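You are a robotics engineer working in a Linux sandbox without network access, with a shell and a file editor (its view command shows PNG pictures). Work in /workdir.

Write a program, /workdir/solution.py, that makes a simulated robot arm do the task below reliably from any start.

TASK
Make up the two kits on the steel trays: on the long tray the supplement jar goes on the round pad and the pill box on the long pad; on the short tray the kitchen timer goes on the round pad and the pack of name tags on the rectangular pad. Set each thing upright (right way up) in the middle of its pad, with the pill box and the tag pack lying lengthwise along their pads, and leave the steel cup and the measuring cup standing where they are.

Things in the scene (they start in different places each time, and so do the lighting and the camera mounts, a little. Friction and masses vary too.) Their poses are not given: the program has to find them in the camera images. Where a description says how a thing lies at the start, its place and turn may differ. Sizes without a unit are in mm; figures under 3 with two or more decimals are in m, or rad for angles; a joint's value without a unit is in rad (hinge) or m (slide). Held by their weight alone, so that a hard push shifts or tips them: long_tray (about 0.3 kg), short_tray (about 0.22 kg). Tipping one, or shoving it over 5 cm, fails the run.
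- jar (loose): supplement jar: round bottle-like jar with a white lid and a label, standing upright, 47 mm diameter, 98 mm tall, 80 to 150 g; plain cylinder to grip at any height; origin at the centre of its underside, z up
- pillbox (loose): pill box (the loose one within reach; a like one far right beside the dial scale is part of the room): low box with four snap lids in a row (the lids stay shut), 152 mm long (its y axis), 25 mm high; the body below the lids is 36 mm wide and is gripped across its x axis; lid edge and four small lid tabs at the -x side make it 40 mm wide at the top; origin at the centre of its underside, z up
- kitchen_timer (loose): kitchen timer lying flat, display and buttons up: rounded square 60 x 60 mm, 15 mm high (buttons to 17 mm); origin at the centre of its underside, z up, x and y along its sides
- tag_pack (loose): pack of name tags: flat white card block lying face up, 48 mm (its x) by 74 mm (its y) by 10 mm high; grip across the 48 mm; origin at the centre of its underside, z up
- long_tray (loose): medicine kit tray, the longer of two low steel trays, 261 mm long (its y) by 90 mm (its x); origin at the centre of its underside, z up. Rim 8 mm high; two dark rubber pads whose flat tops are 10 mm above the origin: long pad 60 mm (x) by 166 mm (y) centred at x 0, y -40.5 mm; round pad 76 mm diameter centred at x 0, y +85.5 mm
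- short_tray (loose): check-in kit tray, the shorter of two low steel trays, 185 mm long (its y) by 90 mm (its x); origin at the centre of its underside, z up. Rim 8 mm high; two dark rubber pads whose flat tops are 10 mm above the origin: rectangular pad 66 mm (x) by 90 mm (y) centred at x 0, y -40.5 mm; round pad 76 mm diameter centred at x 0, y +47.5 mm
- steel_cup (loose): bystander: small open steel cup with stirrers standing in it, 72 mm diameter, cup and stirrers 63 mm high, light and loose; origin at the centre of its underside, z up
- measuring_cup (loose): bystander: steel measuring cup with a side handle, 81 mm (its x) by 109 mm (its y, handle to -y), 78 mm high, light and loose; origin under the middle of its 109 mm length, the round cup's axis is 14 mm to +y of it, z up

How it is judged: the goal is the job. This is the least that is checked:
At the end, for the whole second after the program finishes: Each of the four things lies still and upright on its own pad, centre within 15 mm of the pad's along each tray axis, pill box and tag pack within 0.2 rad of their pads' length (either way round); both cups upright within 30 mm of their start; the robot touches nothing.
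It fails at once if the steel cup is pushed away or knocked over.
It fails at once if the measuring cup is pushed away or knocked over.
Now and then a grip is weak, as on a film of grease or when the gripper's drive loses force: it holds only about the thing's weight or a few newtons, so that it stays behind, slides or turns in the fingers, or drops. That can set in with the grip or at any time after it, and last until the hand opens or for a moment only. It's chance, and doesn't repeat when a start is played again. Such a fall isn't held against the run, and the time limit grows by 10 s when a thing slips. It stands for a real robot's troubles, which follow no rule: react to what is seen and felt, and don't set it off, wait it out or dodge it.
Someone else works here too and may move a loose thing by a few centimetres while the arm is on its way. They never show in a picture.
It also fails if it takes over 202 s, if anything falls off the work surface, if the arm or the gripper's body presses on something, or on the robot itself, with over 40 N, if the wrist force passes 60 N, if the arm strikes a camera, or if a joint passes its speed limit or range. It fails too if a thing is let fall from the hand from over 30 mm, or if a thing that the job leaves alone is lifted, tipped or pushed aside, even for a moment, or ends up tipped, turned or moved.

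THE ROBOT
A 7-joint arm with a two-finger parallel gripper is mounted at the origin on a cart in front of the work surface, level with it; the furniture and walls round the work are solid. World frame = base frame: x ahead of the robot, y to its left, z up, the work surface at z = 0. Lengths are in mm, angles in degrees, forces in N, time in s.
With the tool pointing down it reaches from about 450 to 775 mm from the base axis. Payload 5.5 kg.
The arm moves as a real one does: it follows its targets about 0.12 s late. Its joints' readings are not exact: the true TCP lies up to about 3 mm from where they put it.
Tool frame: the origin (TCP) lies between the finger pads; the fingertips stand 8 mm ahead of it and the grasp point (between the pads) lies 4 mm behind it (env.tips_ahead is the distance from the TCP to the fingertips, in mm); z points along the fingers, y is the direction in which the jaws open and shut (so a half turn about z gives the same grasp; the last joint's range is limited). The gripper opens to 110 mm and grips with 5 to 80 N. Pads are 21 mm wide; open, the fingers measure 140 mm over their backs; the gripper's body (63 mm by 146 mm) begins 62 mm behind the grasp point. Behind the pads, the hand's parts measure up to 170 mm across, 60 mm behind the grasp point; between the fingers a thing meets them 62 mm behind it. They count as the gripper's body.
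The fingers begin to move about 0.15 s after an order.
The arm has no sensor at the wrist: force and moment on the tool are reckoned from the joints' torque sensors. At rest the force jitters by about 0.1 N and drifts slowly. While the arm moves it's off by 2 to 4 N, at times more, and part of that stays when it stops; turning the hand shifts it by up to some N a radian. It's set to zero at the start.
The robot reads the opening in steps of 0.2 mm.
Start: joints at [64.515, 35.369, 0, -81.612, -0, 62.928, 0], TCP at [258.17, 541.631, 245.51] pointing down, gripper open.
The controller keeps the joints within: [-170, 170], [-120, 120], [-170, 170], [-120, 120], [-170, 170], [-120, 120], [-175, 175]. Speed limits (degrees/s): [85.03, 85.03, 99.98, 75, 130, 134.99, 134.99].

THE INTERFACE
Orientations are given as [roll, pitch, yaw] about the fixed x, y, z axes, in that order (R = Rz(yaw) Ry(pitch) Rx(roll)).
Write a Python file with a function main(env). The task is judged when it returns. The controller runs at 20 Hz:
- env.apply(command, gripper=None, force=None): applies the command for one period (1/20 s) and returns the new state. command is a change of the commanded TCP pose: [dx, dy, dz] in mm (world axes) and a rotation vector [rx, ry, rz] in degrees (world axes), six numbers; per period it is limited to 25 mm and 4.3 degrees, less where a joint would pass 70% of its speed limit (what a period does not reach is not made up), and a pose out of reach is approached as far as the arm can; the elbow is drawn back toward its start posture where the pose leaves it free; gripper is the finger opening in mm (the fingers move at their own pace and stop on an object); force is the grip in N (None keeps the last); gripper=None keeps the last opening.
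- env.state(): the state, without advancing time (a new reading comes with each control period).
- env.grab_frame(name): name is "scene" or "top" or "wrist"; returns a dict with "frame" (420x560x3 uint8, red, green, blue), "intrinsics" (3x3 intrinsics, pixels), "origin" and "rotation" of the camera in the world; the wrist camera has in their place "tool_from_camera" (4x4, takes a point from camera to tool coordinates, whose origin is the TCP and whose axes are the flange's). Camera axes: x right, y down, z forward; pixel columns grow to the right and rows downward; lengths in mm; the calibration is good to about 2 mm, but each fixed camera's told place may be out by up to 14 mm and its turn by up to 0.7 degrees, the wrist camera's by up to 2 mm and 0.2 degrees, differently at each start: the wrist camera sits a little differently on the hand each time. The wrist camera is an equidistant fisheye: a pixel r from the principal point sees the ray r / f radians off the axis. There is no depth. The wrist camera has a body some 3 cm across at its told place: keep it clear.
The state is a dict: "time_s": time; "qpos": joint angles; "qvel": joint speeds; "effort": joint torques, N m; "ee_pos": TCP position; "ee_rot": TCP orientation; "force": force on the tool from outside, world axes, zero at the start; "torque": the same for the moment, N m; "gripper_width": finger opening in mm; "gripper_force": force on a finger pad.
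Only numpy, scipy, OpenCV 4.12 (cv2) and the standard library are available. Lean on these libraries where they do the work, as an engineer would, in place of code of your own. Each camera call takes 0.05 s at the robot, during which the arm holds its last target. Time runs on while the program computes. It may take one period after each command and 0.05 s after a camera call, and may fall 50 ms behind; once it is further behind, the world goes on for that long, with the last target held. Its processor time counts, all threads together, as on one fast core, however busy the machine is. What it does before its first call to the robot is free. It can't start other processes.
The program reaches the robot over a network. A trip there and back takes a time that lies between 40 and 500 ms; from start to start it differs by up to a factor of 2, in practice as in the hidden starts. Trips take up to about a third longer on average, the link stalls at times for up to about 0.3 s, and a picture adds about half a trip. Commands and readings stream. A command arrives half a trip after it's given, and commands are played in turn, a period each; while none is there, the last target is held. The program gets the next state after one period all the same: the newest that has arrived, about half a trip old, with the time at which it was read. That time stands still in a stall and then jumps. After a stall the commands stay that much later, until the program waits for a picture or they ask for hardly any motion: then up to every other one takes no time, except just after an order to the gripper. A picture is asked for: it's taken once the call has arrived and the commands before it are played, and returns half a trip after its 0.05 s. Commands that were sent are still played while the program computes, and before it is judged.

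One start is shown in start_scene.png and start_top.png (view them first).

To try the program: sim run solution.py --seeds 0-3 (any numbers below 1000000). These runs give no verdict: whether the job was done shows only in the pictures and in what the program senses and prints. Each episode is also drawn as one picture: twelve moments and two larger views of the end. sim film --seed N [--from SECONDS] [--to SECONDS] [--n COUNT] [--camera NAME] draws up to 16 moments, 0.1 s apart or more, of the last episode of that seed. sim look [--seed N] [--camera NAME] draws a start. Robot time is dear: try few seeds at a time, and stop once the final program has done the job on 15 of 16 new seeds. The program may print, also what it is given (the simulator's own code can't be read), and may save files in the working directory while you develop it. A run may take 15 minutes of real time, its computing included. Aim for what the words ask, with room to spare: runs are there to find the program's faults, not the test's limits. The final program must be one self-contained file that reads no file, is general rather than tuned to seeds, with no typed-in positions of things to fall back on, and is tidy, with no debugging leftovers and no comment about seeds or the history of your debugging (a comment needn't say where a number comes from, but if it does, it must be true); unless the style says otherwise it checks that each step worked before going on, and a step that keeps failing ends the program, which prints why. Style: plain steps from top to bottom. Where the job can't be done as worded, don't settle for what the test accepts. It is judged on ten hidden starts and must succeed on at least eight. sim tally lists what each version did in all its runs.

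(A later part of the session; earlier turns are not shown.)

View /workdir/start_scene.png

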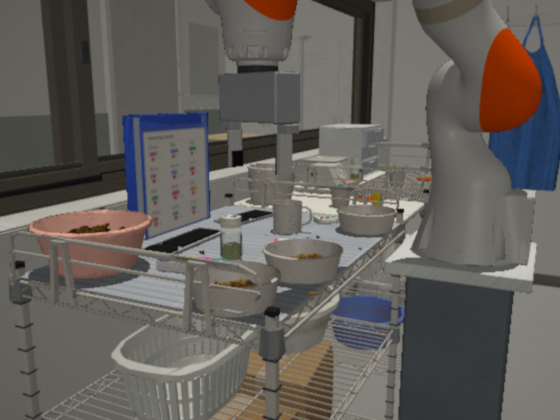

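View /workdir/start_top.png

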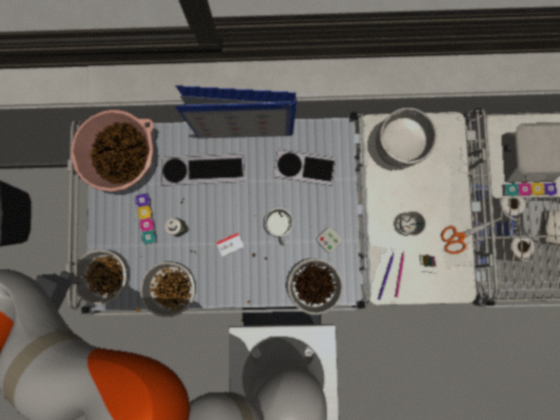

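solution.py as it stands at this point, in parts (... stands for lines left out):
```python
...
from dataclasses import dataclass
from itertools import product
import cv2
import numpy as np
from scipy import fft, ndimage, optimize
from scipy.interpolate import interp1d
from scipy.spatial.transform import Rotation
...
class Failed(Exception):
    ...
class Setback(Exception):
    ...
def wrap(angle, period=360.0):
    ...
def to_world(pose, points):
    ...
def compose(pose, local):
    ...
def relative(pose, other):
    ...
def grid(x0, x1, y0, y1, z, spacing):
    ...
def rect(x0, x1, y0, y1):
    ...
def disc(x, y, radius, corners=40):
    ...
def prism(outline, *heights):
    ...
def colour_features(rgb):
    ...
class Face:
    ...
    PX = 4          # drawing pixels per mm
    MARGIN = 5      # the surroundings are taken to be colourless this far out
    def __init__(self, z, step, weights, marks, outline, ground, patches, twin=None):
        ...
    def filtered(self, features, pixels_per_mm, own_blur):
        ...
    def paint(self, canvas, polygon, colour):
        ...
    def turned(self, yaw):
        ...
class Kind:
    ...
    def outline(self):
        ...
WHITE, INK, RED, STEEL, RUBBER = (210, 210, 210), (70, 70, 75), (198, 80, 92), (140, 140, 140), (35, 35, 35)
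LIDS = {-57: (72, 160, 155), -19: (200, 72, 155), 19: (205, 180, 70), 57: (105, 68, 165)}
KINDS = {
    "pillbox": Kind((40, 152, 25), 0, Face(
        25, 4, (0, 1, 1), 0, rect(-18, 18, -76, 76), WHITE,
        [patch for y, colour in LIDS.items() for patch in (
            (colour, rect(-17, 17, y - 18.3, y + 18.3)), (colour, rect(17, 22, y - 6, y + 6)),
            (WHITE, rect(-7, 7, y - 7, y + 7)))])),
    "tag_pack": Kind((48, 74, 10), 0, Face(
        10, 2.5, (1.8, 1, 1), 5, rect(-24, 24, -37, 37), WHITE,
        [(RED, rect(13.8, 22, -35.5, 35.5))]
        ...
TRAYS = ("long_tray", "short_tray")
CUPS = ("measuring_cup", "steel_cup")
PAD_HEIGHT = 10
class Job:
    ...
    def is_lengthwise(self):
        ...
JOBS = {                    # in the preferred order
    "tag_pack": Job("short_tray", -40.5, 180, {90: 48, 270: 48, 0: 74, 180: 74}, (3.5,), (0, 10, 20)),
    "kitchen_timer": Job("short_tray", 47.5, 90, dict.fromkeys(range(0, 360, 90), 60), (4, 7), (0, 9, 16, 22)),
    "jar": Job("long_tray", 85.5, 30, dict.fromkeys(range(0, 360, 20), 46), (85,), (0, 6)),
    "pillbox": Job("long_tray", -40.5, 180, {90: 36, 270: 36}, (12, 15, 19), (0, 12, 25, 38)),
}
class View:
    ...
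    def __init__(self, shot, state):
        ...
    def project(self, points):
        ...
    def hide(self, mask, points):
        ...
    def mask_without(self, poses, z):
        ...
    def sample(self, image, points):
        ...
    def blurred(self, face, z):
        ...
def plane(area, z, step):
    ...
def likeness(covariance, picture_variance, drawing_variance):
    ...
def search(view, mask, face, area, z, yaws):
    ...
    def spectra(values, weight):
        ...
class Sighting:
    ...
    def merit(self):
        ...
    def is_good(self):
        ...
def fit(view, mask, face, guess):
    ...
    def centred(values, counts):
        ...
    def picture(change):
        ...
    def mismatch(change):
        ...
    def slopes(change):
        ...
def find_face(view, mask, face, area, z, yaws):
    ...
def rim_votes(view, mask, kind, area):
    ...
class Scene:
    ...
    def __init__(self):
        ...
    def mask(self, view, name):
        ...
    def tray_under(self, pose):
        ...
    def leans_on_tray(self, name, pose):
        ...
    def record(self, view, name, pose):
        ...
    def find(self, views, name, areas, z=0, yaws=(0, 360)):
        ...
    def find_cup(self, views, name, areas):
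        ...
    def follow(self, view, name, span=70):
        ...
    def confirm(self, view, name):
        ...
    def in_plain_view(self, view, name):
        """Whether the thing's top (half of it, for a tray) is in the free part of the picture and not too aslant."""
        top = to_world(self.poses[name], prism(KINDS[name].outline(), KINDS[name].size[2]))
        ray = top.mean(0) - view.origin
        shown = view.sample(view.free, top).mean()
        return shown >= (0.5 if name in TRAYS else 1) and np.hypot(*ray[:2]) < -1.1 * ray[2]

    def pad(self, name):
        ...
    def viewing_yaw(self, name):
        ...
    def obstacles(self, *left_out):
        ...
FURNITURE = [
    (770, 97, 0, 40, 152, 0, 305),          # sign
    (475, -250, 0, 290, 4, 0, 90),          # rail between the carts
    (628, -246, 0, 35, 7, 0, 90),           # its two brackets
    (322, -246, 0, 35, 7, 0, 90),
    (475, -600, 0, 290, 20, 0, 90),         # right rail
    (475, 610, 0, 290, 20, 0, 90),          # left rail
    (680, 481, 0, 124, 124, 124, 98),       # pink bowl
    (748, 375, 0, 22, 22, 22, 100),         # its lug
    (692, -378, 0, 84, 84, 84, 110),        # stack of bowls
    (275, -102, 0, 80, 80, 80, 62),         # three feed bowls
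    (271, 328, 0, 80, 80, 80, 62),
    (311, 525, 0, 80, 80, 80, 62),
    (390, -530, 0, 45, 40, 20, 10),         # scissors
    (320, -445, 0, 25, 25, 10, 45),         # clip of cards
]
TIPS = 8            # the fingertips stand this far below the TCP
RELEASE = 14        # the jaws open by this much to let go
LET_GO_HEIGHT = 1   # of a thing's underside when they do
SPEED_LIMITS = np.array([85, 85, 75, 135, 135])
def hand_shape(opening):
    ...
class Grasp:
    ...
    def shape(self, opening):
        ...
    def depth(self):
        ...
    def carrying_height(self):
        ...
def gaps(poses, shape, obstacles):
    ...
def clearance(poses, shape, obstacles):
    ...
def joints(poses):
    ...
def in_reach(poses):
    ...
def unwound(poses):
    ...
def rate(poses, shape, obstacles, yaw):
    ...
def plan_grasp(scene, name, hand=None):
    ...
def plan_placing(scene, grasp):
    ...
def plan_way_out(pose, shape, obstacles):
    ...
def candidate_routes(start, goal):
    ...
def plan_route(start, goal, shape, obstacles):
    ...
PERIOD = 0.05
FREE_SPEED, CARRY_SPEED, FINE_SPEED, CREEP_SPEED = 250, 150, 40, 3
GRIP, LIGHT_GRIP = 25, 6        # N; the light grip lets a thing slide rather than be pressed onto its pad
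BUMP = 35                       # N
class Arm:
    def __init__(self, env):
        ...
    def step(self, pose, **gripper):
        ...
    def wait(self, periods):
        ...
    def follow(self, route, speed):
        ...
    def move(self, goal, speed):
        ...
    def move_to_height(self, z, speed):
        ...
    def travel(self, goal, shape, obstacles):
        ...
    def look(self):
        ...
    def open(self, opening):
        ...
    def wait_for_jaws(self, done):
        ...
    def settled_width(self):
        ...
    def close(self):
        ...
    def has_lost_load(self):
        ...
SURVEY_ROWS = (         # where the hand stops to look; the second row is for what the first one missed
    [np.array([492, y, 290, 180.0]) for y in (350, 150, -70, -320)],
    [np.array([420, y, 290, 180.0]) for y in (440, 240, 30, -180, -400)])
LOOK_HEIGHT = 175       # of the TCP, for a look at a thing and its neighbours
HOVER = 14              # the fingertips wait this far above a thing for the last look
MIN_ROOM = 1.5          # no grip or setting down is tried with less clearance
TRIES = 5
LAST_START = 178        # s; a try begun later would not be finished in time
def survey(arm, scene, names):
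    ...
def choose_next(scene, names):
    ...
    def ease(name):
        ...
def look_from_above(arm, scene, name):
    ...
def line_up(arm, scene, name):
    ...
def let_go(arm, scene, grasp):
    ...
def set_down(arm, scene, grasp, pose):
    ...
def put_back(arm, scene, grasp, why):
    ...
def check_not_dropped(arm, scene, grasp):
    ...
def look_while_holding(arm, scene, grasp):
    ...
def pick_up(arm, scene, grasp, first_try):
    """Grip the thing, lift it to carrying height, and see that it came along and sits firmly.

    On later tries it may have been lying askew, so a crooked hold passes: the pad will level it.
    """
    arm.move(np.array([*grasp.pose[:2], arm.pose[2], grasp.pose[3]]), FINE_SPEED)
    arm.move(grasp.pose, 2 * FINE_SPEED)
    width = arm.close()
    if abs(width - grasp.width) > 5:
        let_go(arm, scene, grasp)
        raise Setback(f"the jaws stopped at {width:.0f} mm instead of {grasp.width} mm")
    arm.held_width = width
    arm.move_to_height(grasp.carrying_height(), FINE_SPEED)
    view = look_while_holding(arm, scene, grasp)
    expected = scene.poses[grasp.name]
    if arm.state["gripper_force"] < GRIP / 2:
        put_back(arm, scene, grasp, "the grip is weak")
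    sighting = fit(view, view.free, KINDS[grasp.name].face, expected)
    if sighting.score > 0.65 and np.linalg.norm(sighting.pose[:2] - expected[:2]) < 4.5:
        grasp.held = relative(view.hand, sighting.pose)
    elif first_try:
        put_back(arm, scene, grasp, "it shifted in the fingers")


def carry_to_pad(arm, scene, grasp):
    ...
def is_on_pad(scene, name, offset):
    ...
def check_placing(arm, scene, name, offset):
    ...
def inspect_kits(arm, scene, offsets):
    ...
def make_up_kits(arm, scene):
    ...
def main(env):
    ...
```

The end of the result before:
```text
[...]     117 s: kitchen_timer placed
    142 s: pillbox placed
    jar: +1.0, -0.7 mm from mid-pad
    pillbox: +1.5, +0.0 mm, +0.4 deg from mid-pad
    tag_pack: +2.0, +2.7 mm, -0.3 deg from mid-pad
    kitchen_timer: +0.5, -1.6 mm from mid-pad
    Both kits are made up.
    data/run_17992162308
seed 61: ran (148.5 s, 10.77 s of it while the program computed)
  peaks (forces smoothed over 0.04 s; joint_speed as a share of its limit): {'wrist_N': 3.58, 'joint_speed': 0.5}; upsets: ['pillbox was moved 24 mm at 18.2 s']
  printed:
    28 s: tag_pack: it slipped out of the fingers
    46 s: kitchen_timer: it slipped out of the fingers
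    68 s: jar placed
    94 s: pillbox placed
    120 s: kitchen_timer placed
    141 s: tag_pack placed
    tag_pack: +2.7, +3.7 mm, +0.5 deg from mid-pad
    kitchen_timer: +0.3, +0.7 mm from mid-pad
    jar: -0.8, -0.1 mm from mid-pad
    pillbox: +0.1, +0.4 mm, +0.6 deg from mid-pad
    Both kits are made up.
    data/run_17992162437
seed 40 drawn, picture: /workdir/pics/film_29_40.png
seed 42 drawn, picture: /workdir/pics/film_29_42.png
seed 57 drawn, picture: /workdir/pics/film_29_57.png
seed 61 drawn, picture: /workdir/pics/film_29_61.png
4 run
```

```bash
cd /workdir; grep -A12 "INJECT pill" data/run_17992162456.txt | cut -c1-150; tail -12 data/run_17992162450.txt| cut -c1-150; head -1 data/run_17992162450.txt; python3 - <<'E'
import pickle,cv2,numpy as np
def g(r,ids):
    F,S=pickle.load(open(f'data/run_{r}.pkl','rb')); return np.hstack([F[i]['frame'][...,::-1] for i in ids])
cv2.imwrite('m0.png',np.vstack([g(17992162456,(-3,-2,-1)),g(17992162450,(-3,-2,-1))]))
E
```

View /workdir/m0.png

```text
 105.5 INJECT pillbox [568.4 -75.3  29.2 184.3] [ -15.1 -104.7]
 108.3 plan_route [595.1 -95.1 175.  259.6] climb 0
 109.8 find_face (['pillbox'], array([542.4, -75. ,   0. , 188.2]), 0.93, 0.95, 'v', 28)
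 109.9 CONFIRM long_tray True [-1.4 -2.5  0.   0.2] 0.94 0.61 v 28
 109.9 plan_placing [595.5 -85.6  38.  259.8] room 26 [0. 0.]
 109.9 plan_route [542.2 -62.3 175.  278.2] climb 0
 111.7 find_face (['pillbox'], array([543.7, -75.9,   0. , 188.9]), 0.94, 0.83, 'v', 29)
 111.8 CONFIRM long_tray True [-0.4 -0.4  0.  -0.8] 0.96 0.64 v 29
 111.8 find_face (['short_tray'], None, 0.0, 0.0, 'v', 29)
 111.8 CONFIRM short_tray False [0. 0. 0. 0.] 0.0 0.0 v 29
 111.8 plan_route [542.  -62.4  47.  278.9] climb 0
 113.9 find_face (['pillbox'], array([543.5, -76.4,   0. , 188.6]), 0.92, 0.84, 'v', 30)
 113.9 line_up pillbox [541.9 -61.6  27.  278.6] held [ 12.  -0. -27. -90.] open 60 room 9
 136.4 plan_placing [595.4   9.7  32.5  96.2] room 22 [0. 0.]
 136.4 plan_route [566.6  82.9 175.  185.6] climb 0
 139.3 find_face (['kitchen_timer'], array([565. ,  83.7,   0. ,   4.8]), 0.9, 1.0, 'v', 38)
 139.3 CONFIRM long_tray True [-0.   1.1  0.   0. ] 0.89 0.35 v 38
 139.4 CONFIRM short_tray True [-0.   0.8  0.  -0. ] 0.94 0.68 v 38
 139.4 plan_route [566.3  83.5  39.  184.8] climb 0
 141.5 find_face (['kitchen_timer'], array([563.1,  83.6,   0. ,   4.6]), 0.9, 1.0, 'v', 39)
 142.4 plan_route [563.1  83.6 175.   94.6] climb 0
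 145.4 find_face (['kitchen_timer'], array([566.9,  84.2,   0. ,   5.6]), 0.88, 1.0, 'v', 40)
 145.4 CONFIRM long_tray True [ 0.  -1.1  0.  -0. ] 0.86 0.2 v 40
 145.4 CONFIRM short_tray True [-0.  -0.8  0.   0. ] 0.93 0.6 v 40
 145.5 plan_placing [595.4   9.7  32.5  96.2] room 22 [0. 0.]
  14.6 {'long_tray': array([629.7, 201.6,   0. ,   4.4]), 'short_tray': array([601.8, -38.3,   0. ,   6.2]), 'pillbox': array([446.2, 411. ,   0. , 270.2]), 'jar': array([454.2,  21.2,   0. ,  -6.5]), 'tag_pack': array([444.5, -90.7,   0. ,  21.7]), 'kitchen_timer': array([399.5, 239.5,   0. ,   6.7]), 'measuring_cup': array([398. , 101.5,   0. ,   0. ]), 'steel_cup': array([ 516.5, -365.5,    0. ,    0. ])}
```

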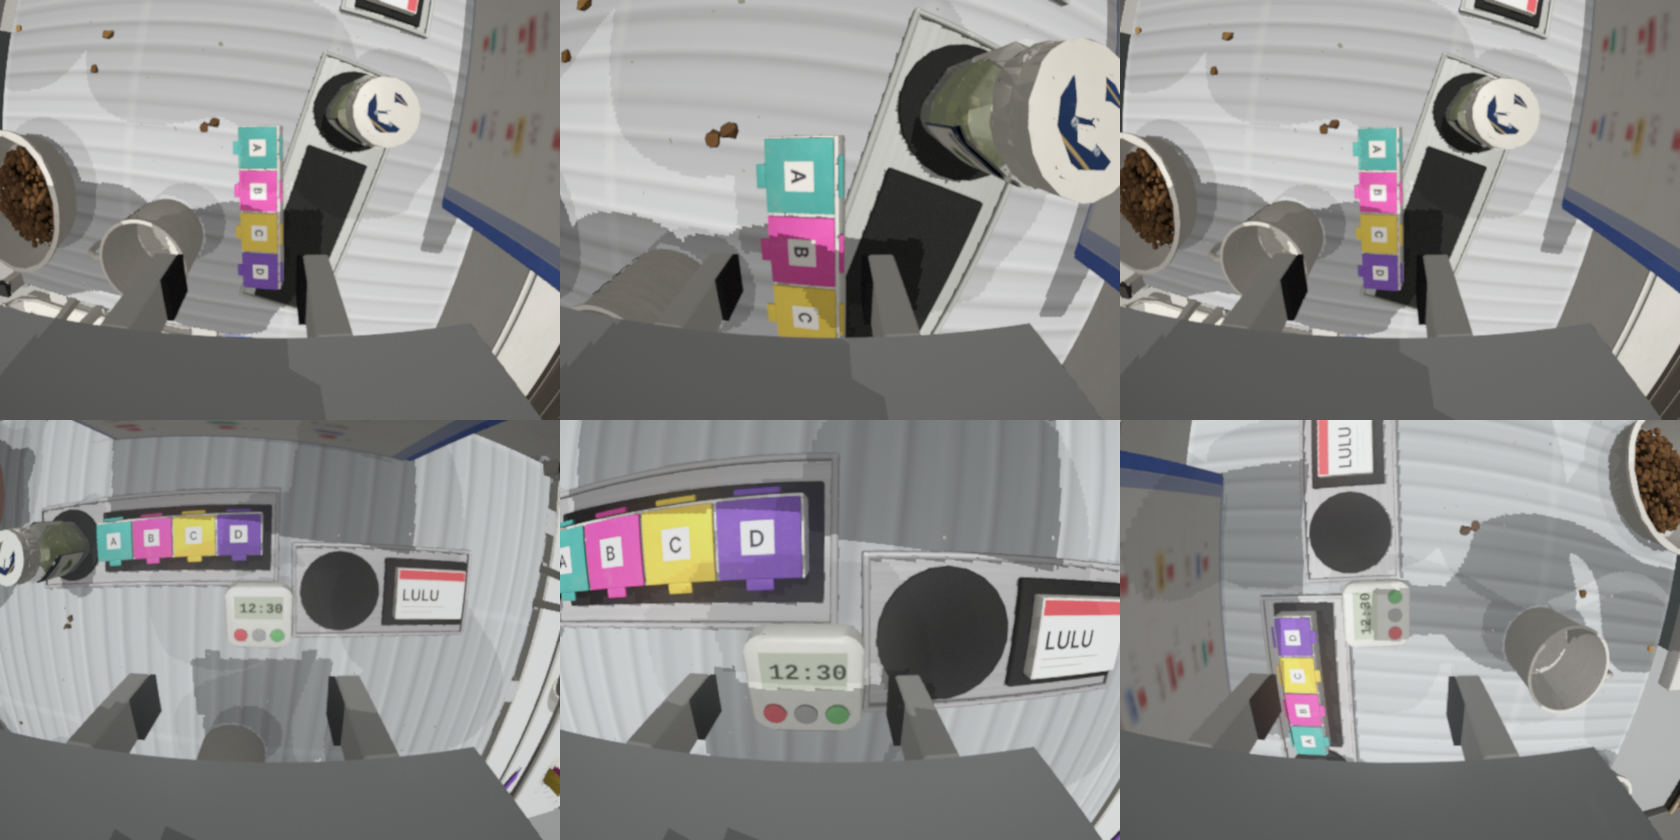

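```bash
cd /workdir; python3 - <<'E'
s=open('solution.py').read()
def R(a,b):
    global s
    assert s.count(a)==1,(s.count(a),a); s=s.replace(a,b)
R("if abs(width - grasp.width) > 5:","if not -5 < width - grasp.width < (5 if first_try else 10):")
R("(half of it, for a tray)","(half of it, if long)")
R("(0.5 if name in TRAYS else 1)","(0.5 if KINDS[name].size[1] > 100 else 1)")
open('solution.py','w').write(s)
E
cat solution.py; awk 'length>120' solution.py; python3 -m pyflakes solution.py
```

```text
"""Make up the medicine kit and the check-in kit on their trays.

Everything is found with the wrist camera: a picture is matched against a drawing of each
thing's top face (the cups: against their rims). The hand always points down, so a pose,
of the hand or of a thing, is [x, y, z, yaw] in mm and degrees; a thing's z is its underside.
"""
from dataclasses import dataclass
from itertools import product

import cv2
import numpy as np
from scipy import fft, ndimage, optimize
from scipy.interpolate import interp1d
from scipy.spatial.transform import Rotation

cv2.setNumThreads(1)


class Failed(Exception):
    """The job cannot go on."""


class Setback(Exception):
    """This try at a thing went wrong; the hand is empty and another try can follow."""


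# ---------------------------------------------------------------- geometry

def wrap(angle, period=360.0):
    return (angle + period / 2) % period - period / 2


def to_world(pose, points):
    """Points (..., 3) in the frame of a pose (..., 4), in world coordinates."""
    pose, points = np.asarray(pose, float), np.asarray(points, float)
    c, s = np.cos(np.radians(pose[..., 3])), np.sin(np.radians(pose[..., 3]))
    x, y, z = points[..., 0], points[..., 1], points[..., 2]
    return np.stack([pose[..., 0] + c * x - s * y, pose[..., 1] + s * x + c * y, pose[..., 2] + z], -1)


def compose(pose, local):
    return np.append(to_world(pose, local[:3]), pose[3] + local[3])


def relative(pose, other):
    """The pose `other` in the frame of `pose`."""
    return np.append(to_world([0, 0, 0, -pose[3]], other[:3] - pose[:3]), wrap(other[3] - pose[3]))


def grid(x0, x1, y0, y1, z, spacing):
    xs = np.linspace(x0, x1, int(np.ceil(abs(x1 - x0) / spacing)) + 1)
    ys = np.linspace(y0, y1, int(np.ceil(abs(y1 - y0) / spacing)) + 1)
    return np.stack(np.meshgrid(xs, ys, [z]), -1).reshape(-1, 3)


def rect(x0, x1, y0, y1):
    return np.array([(x0, y0), (x1, y0), (x1, y1), (x0, y1)], float)


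def disc(x, y, radius, corners=40):
    angles = np.linspace(0, 2 * np.pi, corners, endpoint=False)
    return np.c_[x + radius * np.cos(angles), y + radius * np.sin(angles)]


def prism(outline, *heights):
    return np.vstack([np.c_[outline, np.full(len(outline), z)] for z in heights])


# ---------------------------------------------------------------- what the things look like

def colour_features(rgb):
    """Log brightness and two log colour ratios: a change of light mostly adds a constant."""
    r, g, b = np.moveaxis(np.log(rgb.astype(np.float32) + 15), -1, 0)
    return np.dstack([(r + g + b) / 3, r - g, (r + g) / 2 - b])


class Face:
    """A drawing of a top face at height z, made of (colour, polygon) patches on a plain ground.

    `step` is the grain of the search in mm; `weights` weigh brightness and the colour ratios.
    With `marks`, only dark marks narrower than that many mm count, which leaves shadows out.
    `twin` is a relative pose in which the face looks nearly the same.
    """
    PX = 4          # drawing pixels per mm
    MARGIN = 5      # the surroundings are taken to be colourless this far out

    def __init__(self, z, step, weights, marks, outline, ground, patches, twin=None):
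        self.z, self.step, self.weights, self.marks, self.twin = z, step, np.float32(weights), marks, twin
        self.radius = np.linalg.norm(outline, axis=1).max()
        self.centre = int((self.radius + 2 * self.MARGIN) * self.PX)
        size = 2 * self.centre + 1
        drawing = np.full((size, size, 3), ground, np.uint8)
        for colour, polygon in patches:
            self.paint(drawing, polygon, colour)
        inside = self.paint(np.zeros((size, size), np.uint8), outline, 1)
        self.features = self.filtered(colour_features(drawing), self.PX, 0)
        self.support = np.float32(ndimage.distance_transform_edt(inside) > 1.5 * self.PX)

        near = ndimage.distance_transform_edt(1 - inside) <= self.MARGIN * self.PX
        every = int(step * self.PX / 2)
        i, j = every * np.array(np.nonzero(near[::every, ::every]))
        self.points = np.c_[(i - self.centre) / self.PX, (j - self.centre) / self.PX, np.full(len(i), z)]
        self.values = self.features[i, j]
        self.counts = np.c_[self.support[i, j], np.ones((len(i), 2))] * (self.weights > 0)

    def filtered(self, features, pixels_per_mm, own_blur):
        """Weigh and blur the features of the drawing, or of a picture, so that the two compare."""
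        blur = np.sqrt(max((np.hypot(0.3 * self.step, 0.9) * pixels_per_mm) ** 2 - own_blur ** 2, 0.1))
        features = features * self.weights
        if self.marks:
            kernel = np.ones((int(self.marks * pixels_per_mm) | 1,) * 2, np.uint8)
            features[..., 0] = -cv2.morphologyEx(features[..., 0], cv2.MORPH_BLACKHAT, kernel)
        return cv2.GaussianBlur(features, (0, 0), blur)

    def paint(self, canvas, polygon, colour):
        corners = (np.asarray(polygon)[:, ::-1] * self.PX + self.centre) * 16
        return cv2.fillPoly(canvas, [np.int32(corners.round())], colour, shift=4)

    def turned(self, yaw):
        """Features and support on a world-aligned grid of `step` mm."""
        half = int(self.radius / self.step) + 1
        k = self.step * self.PX
        c, s = k * np.cos(np.radians(yaw)), k * np.sin(np.radians(yaw))
        warp = np.array([[c, -s, self.centre - half * (c - s)], [s, c, self.centre - half * (s + c)]])
        return [cv2.warpAffine(layer, warp, (2 * half + 1,) * 2, flags=cv2.INTER_LINEAR | cv2.WARP_INVERSE_MAP)
                for layer in (self.features, self.support)]


@dataclass
class Kind:
    size: tuple             # x, y, height
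    corner: float = 0       # corner radius seen from above
    face: Face = None

    def outline(self):
        x, y = self.size[0] / 2, self.size[1] / 2
        return disc(0, 0, x, 16) if self.corner == x else rect(-x, x, -y, y)


WHITE, INK, RED, STEEL, RUBBER = (210, 210, 210), (70, 70, 75), (198, 80, 92), (140, 140, 140), (35, 35, 35)
LIDS = {-57: (72, 160, 155), -19: (200, 72, 155), 19: (205, 180, 70), 57: (105, 68, 165)}

KINDS = {
    "pillbox": Kind((40, 152, 25), 0, Face(
        25, 4, (0, 1, 1), 0, rect(-18, 18, -76, 76), WHITE,
        [patch for y, colour in LIDS.items() for patch in (
            (colour, rect(-17, 17, y - 18.3, y + 18.3)), (colour, rect(17, 22, y - 6, y + 6)),
            (WHITE, rect(-7, 7, y - 7, y + 7)))])),
    "tag_pack": Kind((48, 74, 10), 0, Face(
        10, 2.5, (1.8, 1, 1), 5, rect(-24, 24, -37, 37), WHITE,
        [(RED, rect(13.8, 22, -35.5, 35.5))]
        + [(INK, rect(-5.5, 4.7, y - 0.7, y + 0.7)) for y in (30, 21.2, 13.8, 9.8, 1.2, -6.1)]
        + [(INK, rect(-6, -4.6, y0, y1)) for y0, y1 in ((24.3, 30), (14.5, 20.5), (4.2, 9.8), (-5.4, 0.5))],
        twin=np.array([35.8, 0, 0, 180]))),
    "kitchen_timer": Kind((60, 60, 17), 10, Face(
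        16, 2.5, (1.1, 1, 1), 5, rect(-27, 27, -27, 27), WHITE,
        [(RED, disc(-18, 17, 6.4)), ((165, 165, 165), disc(-18, 0, 6.4)), ((112, 182, 118), disc(-18, -17, 6.4)),
         ((175, 185, 168), rect(-1.3, 20.3, -22, 22))]
        + [((75, 82, 75), stroke) for y in (13.3, 5.4, -10.5, -18.4) for stroke in (
            rect(5, 6.2, y - 2.6, y + 2.6), rect(12.3, 13.5, y - 2.2, y + 2.2), rect(5, 13.5, y - 0.9, y + 0.9))])),
    "jar": Kind((47, 47, 98), 23.5, Face(
        98, 1.6, (1, 1, 1), 10, disc(0, 0, 22), WHITE,
        [((42, 54, 92), logo) for logo in (
            [(-9.3, 11.4), (-13.8, 4.4), (-13.8, -3.6), (-8.8, -11.6), (-4.3, -12.6), (4.2, -12.3), (6.7, -10.1),
             (1.7, -6.6), (-3.3, -8.6), (-7.3, -5.6), (-8.3, 1.4), (-8.3, 7.4)],
            [(3.7, 12.7), (7.7, 11.4), (12, 4.9), (3.7, 6.7)],
            rect(-8.3, -1.3, -0.5, 0.3))])),
    "long_tray": Kind((90, 261, 10), 0, Face(
        10, 4, (1, 0, 0), 0, rect(-47, 47, -137, 137), STEEL,
        [(RUBBER, rect(-30, 30, -123.5, 42.5)), (RUBBER, disc(0, 85.5, 38))])),
    "short_tray": Kind((90, 185, 10), 0, Face(
        10, 4, (1, 0, 0), 0, rect(-47, 47, -99, 99), STEEL,
        [(RUBBER, rect(-33, 33, -85.5, 4.5)), (RUBBER, disc(0, 47.5, 38))])),
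    "steel_cup": Kind((72, 72, 63), 36),
    "measuring_cup": Kind((81, 81, 78), 40.5),
}
TRAYS = ("long_tray", "short_tray")
CUPS = ("measuring_cup", "steel_cup")
PAD_HEIGHT = 10


@dataclass
class Job:
    """Where a thing goes and how it may be gripped."""
    tray: str
    pad_y: float            # centre of its pad along the tray
    symmetry: float         # it lies on its pad alike after each turn of so many degrees
    grips: dict             # the hand's turn from the thing's x axis -> width between the jaws
    tip_heights: tuple      # of the fingertips above its underside, best first
    off_centre: tuple       # how far from its middle it may be gripped

    def is_lengthwise(self):
        return self.symmetry == 180


JOBS = {                    # in the preferred order
    "tag_pack": Job("short_tray", -40.5, 180, {90: 48, 270: 48, 0: 74, 180: 74}, (3.5,), (0, 10, 20)),
    "kitchen_timer": Job("short_tray", 47.5, 90, dict.fromkeys(range(0, 360, 90), 60), (4, 7), (0, 9, 16, 22)),
    "jar": Job("long_tray", 85.5, 30, dict.fromkeys(range(0, 360, 20), 46), (85,), (0, 6)),
    "pillbox": Job("long_tray", -40.5, 180, {90: 36, 270: 36}, (12, 15, 19), (0, 12, 25, 38)),
}


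# ---------------------------------------------------------------- seeing

class View:
    """A wrist picture, with the camera's pose and the pixels that the hand leaves free."""

    def __init__(self, shot, state):
        self.features = colour_features(shot["frame"])
        self.intrinsics = shot["intrinsics"]
        tool = Rotation.from_euler("xyz", state["ee_rot"], degrees=True).as_matrix()
        self.axes = tool @ shot["tool_from_camera"][:3, :3]
        self.origin = state["ee_pos"] + tool @ shot["tool_from_camera"][:3, 3]
        self.hand = np.append(state["ee_pos"], state["ee_rot"][2])

        self.free = np.ones(self.features.shape[:2], np.uint8)
        body_edge = self.project(to_world(self.hand, grid(-32, -32, -150, 150, 80, 10)))
        body_edge = body_edge[np.argsort(body_edge[:, 0])]
        below = [(body_edge[-1, 0], 1000), (body_edge[0, 0], 1000)]
        cv2.fillPoly(self.free, [np.int32(np.vstack([body_edge, below]))], 0)
        jaw = state["gripper_width"] / 2
        for side in (-1, 1):
            finger = prism(rect(-11, 11, side * jaw, side * (jaw + 15)), -8, 28, 64)
            self.hide(self.free, to_world(self.hand, finger))

    def project(self, points):
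        ray = (points - self.origin) @ self.axes
        off_axis = np.hypot(ray[..., 0], ray[..., 1]) + 1e-9
        scale = self.intrinsics[0, 0] * np.arctan2(off_axis, ray[..., 2]) / off_axis
        return ray[..., :2] * scale[..., None] + self.intrinsics[:2, 2]

    def hide(self, mask, points):
        hull = cv2.convexHull(np.int32(self.project(points).round()))
        cv2.fillConvexPoly(mask, hull, 0)
        cv2.polylines(mask, [hull], True, 0, 5)

    def mask_without(self, poses, z):
        """The pixels taken up neither by the hand nor by the given things' tops and sides above z."""
        mask = self.free.copy()
        for name, pose in poses.items():
            kind = KINDS[name]
            top = kind.size[2]
            if np.linalg.norm(pose[:2] - self.origin[:2]) < 3 * (self.origin[2] - pose[2] - top) + kind.size[1]:
                self.hide(mask, to_world(pose, prism(kind.outline(), np.clip(z - pose[2], 0, top), top)))
        return mask

    def sample(self, image, points):
        pixels = np.float32(self.project(points))
        return cv2.remap(image, pixels.reshape(len(pixels), -1, 2), None, cv2.INTER_LINEAR)

    def blurred(self, face, z):
        return face.filtered(self.features, self.intrinsics[0, 0] / (self.origin[2] - z - face.z), 1.0)


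def plane(area, z, step):
    x0, x1, y0, y1 = area
    return np.stack(np.meshgrid(np.arange(x0, x1, step), np.arange(y0, y1, step), [z], indexing="ij"), -1)[:, :, 0]


def likeness(covariance, picture_variance, drawing_variance):
    """Correlation, damped where the picture has much less contrast than the drawing."""
    return covariance / np.sqrt(drawing_variance * (picture_variance + 0.05 * drawing_variance) + 1e-6)


def search(view, mask, face, area, z, yaws):
    """The best few rough poses of a face with its centre in the area: masked correlation at each yaw."""
    border = (int(face.radius / face.step) + 1) * face.step
    points = plane(np.add(area, (-border, border, -border, border)), z + face.z, face.step)
    picture, seen = view.sample(view.blurred(face, z), points), view.sample(np.float32(mask), points)
    shape = [fft.next_fast_len(n, real=True) for n in seen.shape]

    def spectra(values, weight):
        layers = np.dstack([np.ones_like(weight), values, (values ** 2).sum(-1)]) * weight[..., None]
        return fft.rfft2(np.moveaxis(layers, -1, 0), shape)

    p = spectra(picture, seen)
    found = []
    for yaw in np.arange(*yaws, max(10, 1.6 * np.degrees(face.step / face.radius))):
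        drawing, support = face.turned(yaw)
        d = spectra(drawing, support).conj()
        sums = fft.irfft2(np.concatenate([p * d[0], p[0] * d[1:], [(p[1:4] * d[1:4]).sum(0)]]), shape)
        sums = sums[:, :seen.shape[0] - len(support) + 1, :seen.shape[1] - len(support) + 1]
        count, p_sum, p_square, d_sum, d_square, product = sums[0], sums[1:4], sums[4], sums[5:8], sums[8], sums[9]
        count = np.maximum(count, 1)
        d_variance = np.maximum(d_square - (d_sum ** 2).sum(0) / count, 1e-3)
        p_variance = np.maximum(p_square - (p_sum ** 2).sum(0) / count, 0)
        score = likeness(product - (p_sum * d_sum).sum(0) / count, p_variance, d_variance)
        score *= np.minimum(d_variance / (drawing[support > 0.5].var(0).sum() * support.sum()), 1) ** 0.3
        i, j = np.unravel_index(score.argmax(), score.shape)
        found.append((score[i, j], np.array([area[0] + i * face.step, area[2] + j * face.step, z, yaw])))
    found.sort(key=lambda match: -match[0])
    return [pose for score, pose in found[:4] if score > 0.45]


@dataclass
class Sighting:
    pose: np.ndarray
    score: float = 0.0      # likeness of the part in view
    shown: float = 0.0      # share of the drawing's contrast that is in view

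    def merit(self):
        return self.score * self.shown ** 0.15

    def is_good(self):
        return self.merit() > 0.7


def fit(view, mask, face, guess):
    """Refine the x, y and yaw of a guessed pose by least squares."""
    def centred(values, counts):
        return (values - (values * counts).sum(0) / (counts.sum(0) + 1e-9)) * counts

    seen = view.sample(mask, to_world(guess, face.points))[:, 0] > 0
    points, counts = face.points[seen], face.counts[seen]
    drawing = centred(face.values[seen], counts)
    shown = (drawing ** 2).sum() / (centred(face.values, face.counts) ** 2).sum()
    if shown < 0.15:
        return Sighting(guess)
    image = view.blurred(face, guess[2])
< truncated lines 321-679 >
...f, route, speed):
        """Run through the poses, easing in and out, with every joint well below its speed limit.

        Stops early if the load is lost; backs off and fails if the hand is pushed hard.
        """
        route = np.vstack([self.pose, route])
        moves = np.diff(route, axis=0)
        times = np.max([np.linalg.norm(moves[:, :3], axis=1) / speed, np.abs(moves[:, 3]) / 70,
                        (np.abs(np.diff(joints(route), axis=0)) / (0.52 * SPEED_LIMITS)).max(1)], axis=0)
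        times = np.r_[0, np.cumsum(times + 1e-6)]
        periods = int(np.ceil(times[-1] / PERIOD))
        ease = 8 if speed > FINE_SPEED else 4
        clock = np.cumsum(np.convolve(np.full(periods, times[-1] / periods), np.full(ease, 1 / ease)))
        poses = interp1d(times, route, axis=0)(np.minimum(clock, times[-1]))
        rising = np.allclose(moves[:, [0, 1, 3]], 0) and moves[:, 2].sum() > 0
        for count, pose in enumerate(poses):
            self.step(pose)
            if self.dropped_at is not None and not rising:
                leads = count + np.cumsum(np.linspace(0.85, 0.1, 6)) * (speed > FINE_SPEED)
                for braking in interp1d(np.arange(len(poses)), poses, axis=0)(np.minimum(leads, len(poses) - 1)):
                    self.step(braking)
                if not self.has_lost_load():
                    self.follow(poses[min(int(leads[-1]) + 1, len(poses) - 1):], speed)
                return
            if np.linalg.norm(self.state["force"]) > BUMP and not rising:
                for earlier in poses[count::-1][:20]:
                    self.step(earlier)
                raise Failed(f"the hand ran into something near {pose.round()}")

    def move(self, goal, speed):
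        if np.abs(goal - self.pose).max() > 0.05 and self.dropped_at is None:
            self.follow(np.linspace(self.pose, goal, 10)[1:], speed)

    def move_to_height(self, z, speed):
        self.move(np.array([*self.pose[:2], z, self.pose[3]]), speed)

    def travel(self, goal, shape, obstacles):
        speed = CARRY_SPEED if self.held_width else FREE_SPEED
        route = plan_route(self.pose, goal, shape, obstacles)
        self.move(route[0], speed)
        if self.dropped_at is None:
            self.follow(route, speed)
        self.move(goal, speed)

    def look(self):
        """Come to rest and take a picture; the rest pose also corrects any motion the arm fell short of."""
        self.wait(7)
        shot = self.env.grab_frame("wrist")
        self.state = self.env.state()
        view = View(shot, self.state)
        error = relative(self.pose, view.hand)
        if np.abs(error).max() > 1:
            if np.abs(self.state["qvel"]).max() > 0.3:
                return self.look()
            self.pose = compose(self.pose, error)
        return view

    def open(self, opening):
        self.opening, self.held_width, self.dropped_at = opening, None, None
        self.step(self.pose, gripper=opening)

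    def wait_for_jaws(self, done):
        deadline = self.state["time_s"] + 4
        while not done(self.state["gripper_width"]):
            if self.state["time_s"] > deadline:
                return False
            self.wait(1)
        return True

    def settled_width(self):
        while True:
            width, since = self.state["gripper_width"], self.state["time_s"]
            while self.state["time_s"] < since + 0.2:
                self.wait(1)
            if abs(self.state["gripper_width"] - width) < 0.5:
                return self.state["gripper_width"]

    def close(self):
        """Close the jaws until they stand still; returns their opening."""
        self.step(self.pose, gripper=0, force=GRIP)
        self.wait_for_jaws(lambda width: width < self.opening - 4)
        return self.settled_width()

    def has_lost_load(self):
        """Whether the jaws have closed on nothing; if they only gave way a little, the load is still there."""
        if self.dropped_at is not None and self.settled_width() > 1.5:
            self.held_width, self.dropped_at = self.state["gripper_width"], None
        return self.dropped_at is not None


# ---------------------------------------------------------------- the steps of the job

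SURVEY_ROWS = (         # where the hand stops to look; the second row is for what the first one missed
    [np.array([492, y, 290, 180.0]) for y in (350, 150, -70, -320)],
    [np.array([420, y, 290, 180.0]) for y in (440, 240, 30, -180, -400)])
LOOK_HEIGHT = 175       # of the TCP, for a look at a thing and its neighbours
HOVER = 14              # the fingertips wait this far above a thing for the last look
MIN_ROOM = 1.5          # no grip or setting down is tried with less clearance
TRIES = 5
LAST_START = 178        # s; a try begun later would not be finished in time


def survey(arm, scene, names):
    """Look along the whole work surface until the named things are found."""
    for row in SURVEY_ROWS:
        views = []
        for pose in row if arm.pose[1] > 0 else row[::-1]:
            arm.travel(pose, hand_shape(arm.opening), scene.obstacles())
            views.append(arm.look())
        areas = [(290, 700, view.hand[1] - 170, view.hand[1] + 160) for view in views]
        names = [name for name in names if not scene.find(views, name, areas)]
        if not names:
            return
    raise Failed(f"cannot see, right way up: {', '.join(names)}")


def choose_next(scene, names):
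    """Of the things that can be both gripped and set down: the first with plenty of room, or the roomiest."""
    def ease(name):
        grasp = plan_grasp(scene, name)
        return min(grasp.room, plan_placing(scene, grasp)[1]) >= MIN_ROOM, min(grasp.room, 10)

    return max(names, key=ease)


def look_from_above(arm, scene, name):
    """Bring the thing's pose, and its neighbours', up to date."""
    grasp = plan_grasp(scene, name)
    options = [(*grasp.pose[:2] + (shift, 0), LOOK_HEIGHT, grasp.pose[3] + turn)
               for shift in (0, 40, -40, -90) for turn in (0, 90, -90)]
    poses = unwound(options)
    _, cost = rate(poses, hand_shape(grasp.opening), scene.obstacles(), grasp.pose[3])
    cost += 0.05 * np.abs(poses[:, 0] - grasp.pose[0])
    arm.travel(poses[np.argmin(cost)], hand_shape(arm.opening), scene.obstacles())
    view = arm.look()
    found = scene.follow(view, name, 110)
    for other in (*JOBS, *TRAYS, *CUPS):
        if other != name and scene.in_plain_view(view, other):
            scene.confirm(view, other)
    if not found:
        survey(arm, scene, [name])


def line_up(arm, scene, name):
    """Hover just over the thing until a fresh picture agrees with where the hand is."""
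    grasp = plan_grasp(scene, name)
    for _ in range(4):
        if grasp.room < MIN_ROOM:
            raise Setback("no room for the hand round it")
        opening = grasp.opening
        hover = grasp.pose.copy()
        hover[2] = scene.poses[name][2] + KINDS[name].size[2] + HOVER + TIPS
        shape = hand_shape(max(opening, arm.opening))
        arm.open(opening)
        arm.travel(hover, shape, scene.obstacles(*TRAYS))
        if not scene.follow(arm.look(), name, 50):
            raise Setback("it is no longer under the hand")
        grasp = plan_grasp(scene, name, arm.pose)
        off = np.abs(grasp.pose - arm.pose)[[0, 1, 3]].max()
        if off < 6 and grasp.opening <= opening and grasp.room >= MIN_ROOM:
            arm.open(grasp.opening)
            return grasp
    raise Setback("it does not stay put")


def let_go(arm, scene, grasp):
    """Open the jaws round a thing that stands on something, and rise clear of it."""
    scene.poses[grasp.name] = compose(arm.pose, grasp.held)
    arm.wait(3)
    opening = min(max(grasp.width, arm.state["gripper_width"]) + RELEASE, 110)
    arm.open(opening)
    if not arm.wait_for_jaws(lambda width: width > opening - 2):
        raise Failed("the jaws do not open")
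    arm.move_to_height(arm.pose[2] + 30, CARRY_SPEED)


def set_down(arm, scene, grasp, pose):
    """Lower the thing and let go. Should it drop first, the shut fingers must not be driven onto it:
    so the hand creeps until its fingertips are below where the thing's top would then be."""
    arm.move(np.array([*pose[:2], arm.pose[2], pose[3]]), FINE_SPEED)
    tips_at_top = pose[2] - LET_GO_HEIGHT + grasp.depth()
    arm.move_to_height(min(arm.pose[2], tips_at_top + 6), 4 * CREEP_SPEED)
    arm.move_to_height(max(pose[2], tips_at_top - 3), CREEP_SPEED)
    check_not_dropped(arm, scene, grasp)
    arm.step(arm.pose, gripper=0, force=LIGHT_GRIP)
    arm.move(pose, FINE_SPEED / 2)
    check_not_dropped(arm, scene, grasp)
    let_go(arm, scene, grasp)


def put_back(arm, scene, grasp, why):
    set_down(arm, scene, grasp, grasp.pose + (0, 0, LET_GO_HEIGHT, 0))
    raise Setback(why)


def check_not_dropped(arm, scene, grasp):
    """If the jaws have closed on nothing, note where the thing fell and give up this try."""
    if arm.has_lost_load():
        scene.poses[grasp.name] = compose(arm.dropped_at, grasp.held) * (1, 1, 0, 1)
        arm.held_width = arm.dropped_at = None
        raise Setback("it slipped out of the fingers")


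def look_while_holding(arm, scene, grasp):
    check_not_dropped(arm, scene, grasp)
    view = arm.look()
    arm.wait(1)
    check_not_dropped(arm, scene, grasp)
    scene.poses[grasp.name] = compose(view.hand, grasp.held)
    return view


def pick_up(arm, scene, grasp, first_try):
    """Grip the thing, lift it to carrying height, and see that it came along and sits firmly.

    On later tries it may have been lying askew, so a crooked hold passes: the pad will level it.
    """
    arm.move(np.array([*grasp.pose[:2], arm.pose[2], grasp.pose[3]]), FINE_SPEED)
    arm.move(grasp.pose, 2 * FINE_SPEED)
    width = arm.close()
    if not -5 < width - grasp.width < (5 if first_try else 10):
        let_go(arm, scene, grasp)
        raise Setback(f"the jaws stopped at {width:.0f} mm instead of {grasp.width} mm")
    arm.held_width = width
    arm.move_to_height(grasp.carrying_height(), FINE_SPEED)
    view = look_while_holding(arm, scene, grasp)
    expected = scene.poses[grasp.name]
    if arm.state["gripper_force"] < GRIP / 2:
        put_back(arm, scene, grasp, "the grip is weak")
    sighting = fit(view, view.free, KINDS[grasp.name].face, expected)
    if sighting.score > 0.65 and np.linalg.norm(sighting.pose[:2] - expected[:2]) < 4.5:
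        grasp.held = relative(view.hand, sighting.pose)
    elif first_try:
        put_back(arm, scene, grasp, "it shifted in the fingers")


def carry_to_pad(arm, scene, grasp):
    """Carry the thing to just over its pad and set it down; returns its planned offset from mid-pad."""
    tray = JOBS[grasp.name].tray
    pose, room, offset = plan_placing(scene, grasp)
    if room < MIN_ROOM:
        put_back(arm, scene, grasp, "no room for the hand at its pad")
    shape, obstacles = grasp.shape(grasp.width), scene.obstacles(grasp.name, *TRAYS)
    arm.move(plan_way_out(arm.pose, shape, obstacles), FINE_SPEED)
    for _ in range(3):
        over = np.array([*pose[:2], grasp.carrying_height(), pose[3]])
        arm.travel(over, shape, obstacles)
        if not scene.confirm(look_while_holding(arm, scene, grasp), tray):
            arm.move_to_height(over[2] + 60, CARRY_SPEED)
            scene.follow(look_while_holding(arm, scene, grasp), tray)
            arm.move(over, CARRY_SPEED / 2)
        pose, room, offset = plan_placing(scene, grasp)
        if room < 0:
            raise Failed(f"the {tray} has moved to where the hand has no room")
        if np.abs(pose - arm.pose)[[0, 1, 3]].max() < 8:
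            set_down(arm, scene, grasp, pose)
            return offset
    raise Failed(f"the {tray} does not stay put")


def is_on_pad(scene, name, offset):
    x, y, _, yaw = relative(scene.pad(name), scene.poses[name])
    aligned = not JOBS[name].is_lengthwise() or abs(wrap(yaw, 180)) < 5
    return aligned and np.all(np.abs([x, y]) < np.minimum(6 + np.abs(offset), 13.5))


def check_placing(arm, scene, name, offset):
    arm.move_to_height(LOOK_HEIGHT, FREE_SPEED)
    view = arm.look()
    if not scene.follow(view, name):
        raise Setback("it is not to be seen on its pad")
    scene.confirm(view, JOBS[name].tray)
    if not is_on_pad(scene, name, offset):
        raise Setback("it did not end up in the middle of its pad")


def inspect_kits(arm, scene, offsets):
    """Look at both trays once more; returns the things that are not as they should be."""
    wrong = []
    for tray in sorted(TRAYS, key=lambda tray: abs(scene.poses[tray][1] - arm.pose[1])):
        x, y = scene.poses[tray][:2]
        arm.travel(np.array([np.clip(x - 70, 450, 590), y - 18, 230, 180]), hand_shape(arm.opening), scene.obstacles())
        view = arm.look()
        seen = {name: scene.follow(view, name) for name, job in JOBS.items() if job.tray == tray}
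        scene.confirm(view, tray)
        for name in seen:
            x, y, _, yaw = relative(scene.pad(name), scene.poses[name])
            turn = f", {wrap(yaw, 180):+.1f} deg" if JOBS[name].is_lengthwise() else ""
            print(f"{name}: {x:+.1f}, {y:+.1f} mm{turn} from mid-pad" if seen[name] else f"{name}: not seen on its tray")
            if not (seen[name] and is_on_pad(scene, name, offsets[name])):
                wrong.append(name)
    return wrong


def make_up_kits(arm, scene):
    survey(arm, scene, [*TRAYS, "pillbox", "jar", "tag_pack", "kitchen_timer", *CUPS])
    to_do, offsets, tries = list(JOBS), {}, dict.fromkeys(JOBS, 0)
    while to_do:
        name = choose_next(scene, to_do)
        tries[name] += 1
        if tries[name] > TRIES:
            raise Failed(f"the {name} went wrong {TRIES} times")
        if arm.state["time_s"] > LAST_START:
            raise Failed(f"out of time with the {name} still to do")
        try:
            look_from_above(arm, scene, name)
            grasp = line_up(arm, scene, name)
            pick_up(arm, scene, grasp, tries[name] == 1)
            offsets[name] = carry_to_pad(arm, scene, grasp)
            check_placing(arm, scene, name, offsets[name])
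        except Setback as setback:
            print(f"{arm.state['time_s']:.0f} s: {name}: {setback}")
            arm.move_to_height(max(arm.pose[2], LOOK_HEIGHT), FREE_SPEED)
            look_from_above(arm, scene, name)
            continue
        print(f"{arm.state['time_s']:.0f} s: {name} placed")
        to_do.remove(name)
        if not to_do and arm.state["time_s"] < LAST_START:
            to_do = inspect_kits(arm, scene, offsets)


def main(env):
    try:
        make_up_kits(Arm(env), Scene())
        print("Both kits are made up.")
    except Failed as failure:
        print(f"Stopped: {failure}")
            if sighting.score > (0.7 if name in TRAYS else 0.82) and np.linalg.norm(sighting.pose[:2] - self.poses[name][:2]) < 7:
            print(f"{name}: {x:+.1f}, {y:+.1f} mm{turn} from mid-pad" if seen[name] else f"{name}: not seen on its tray")
```

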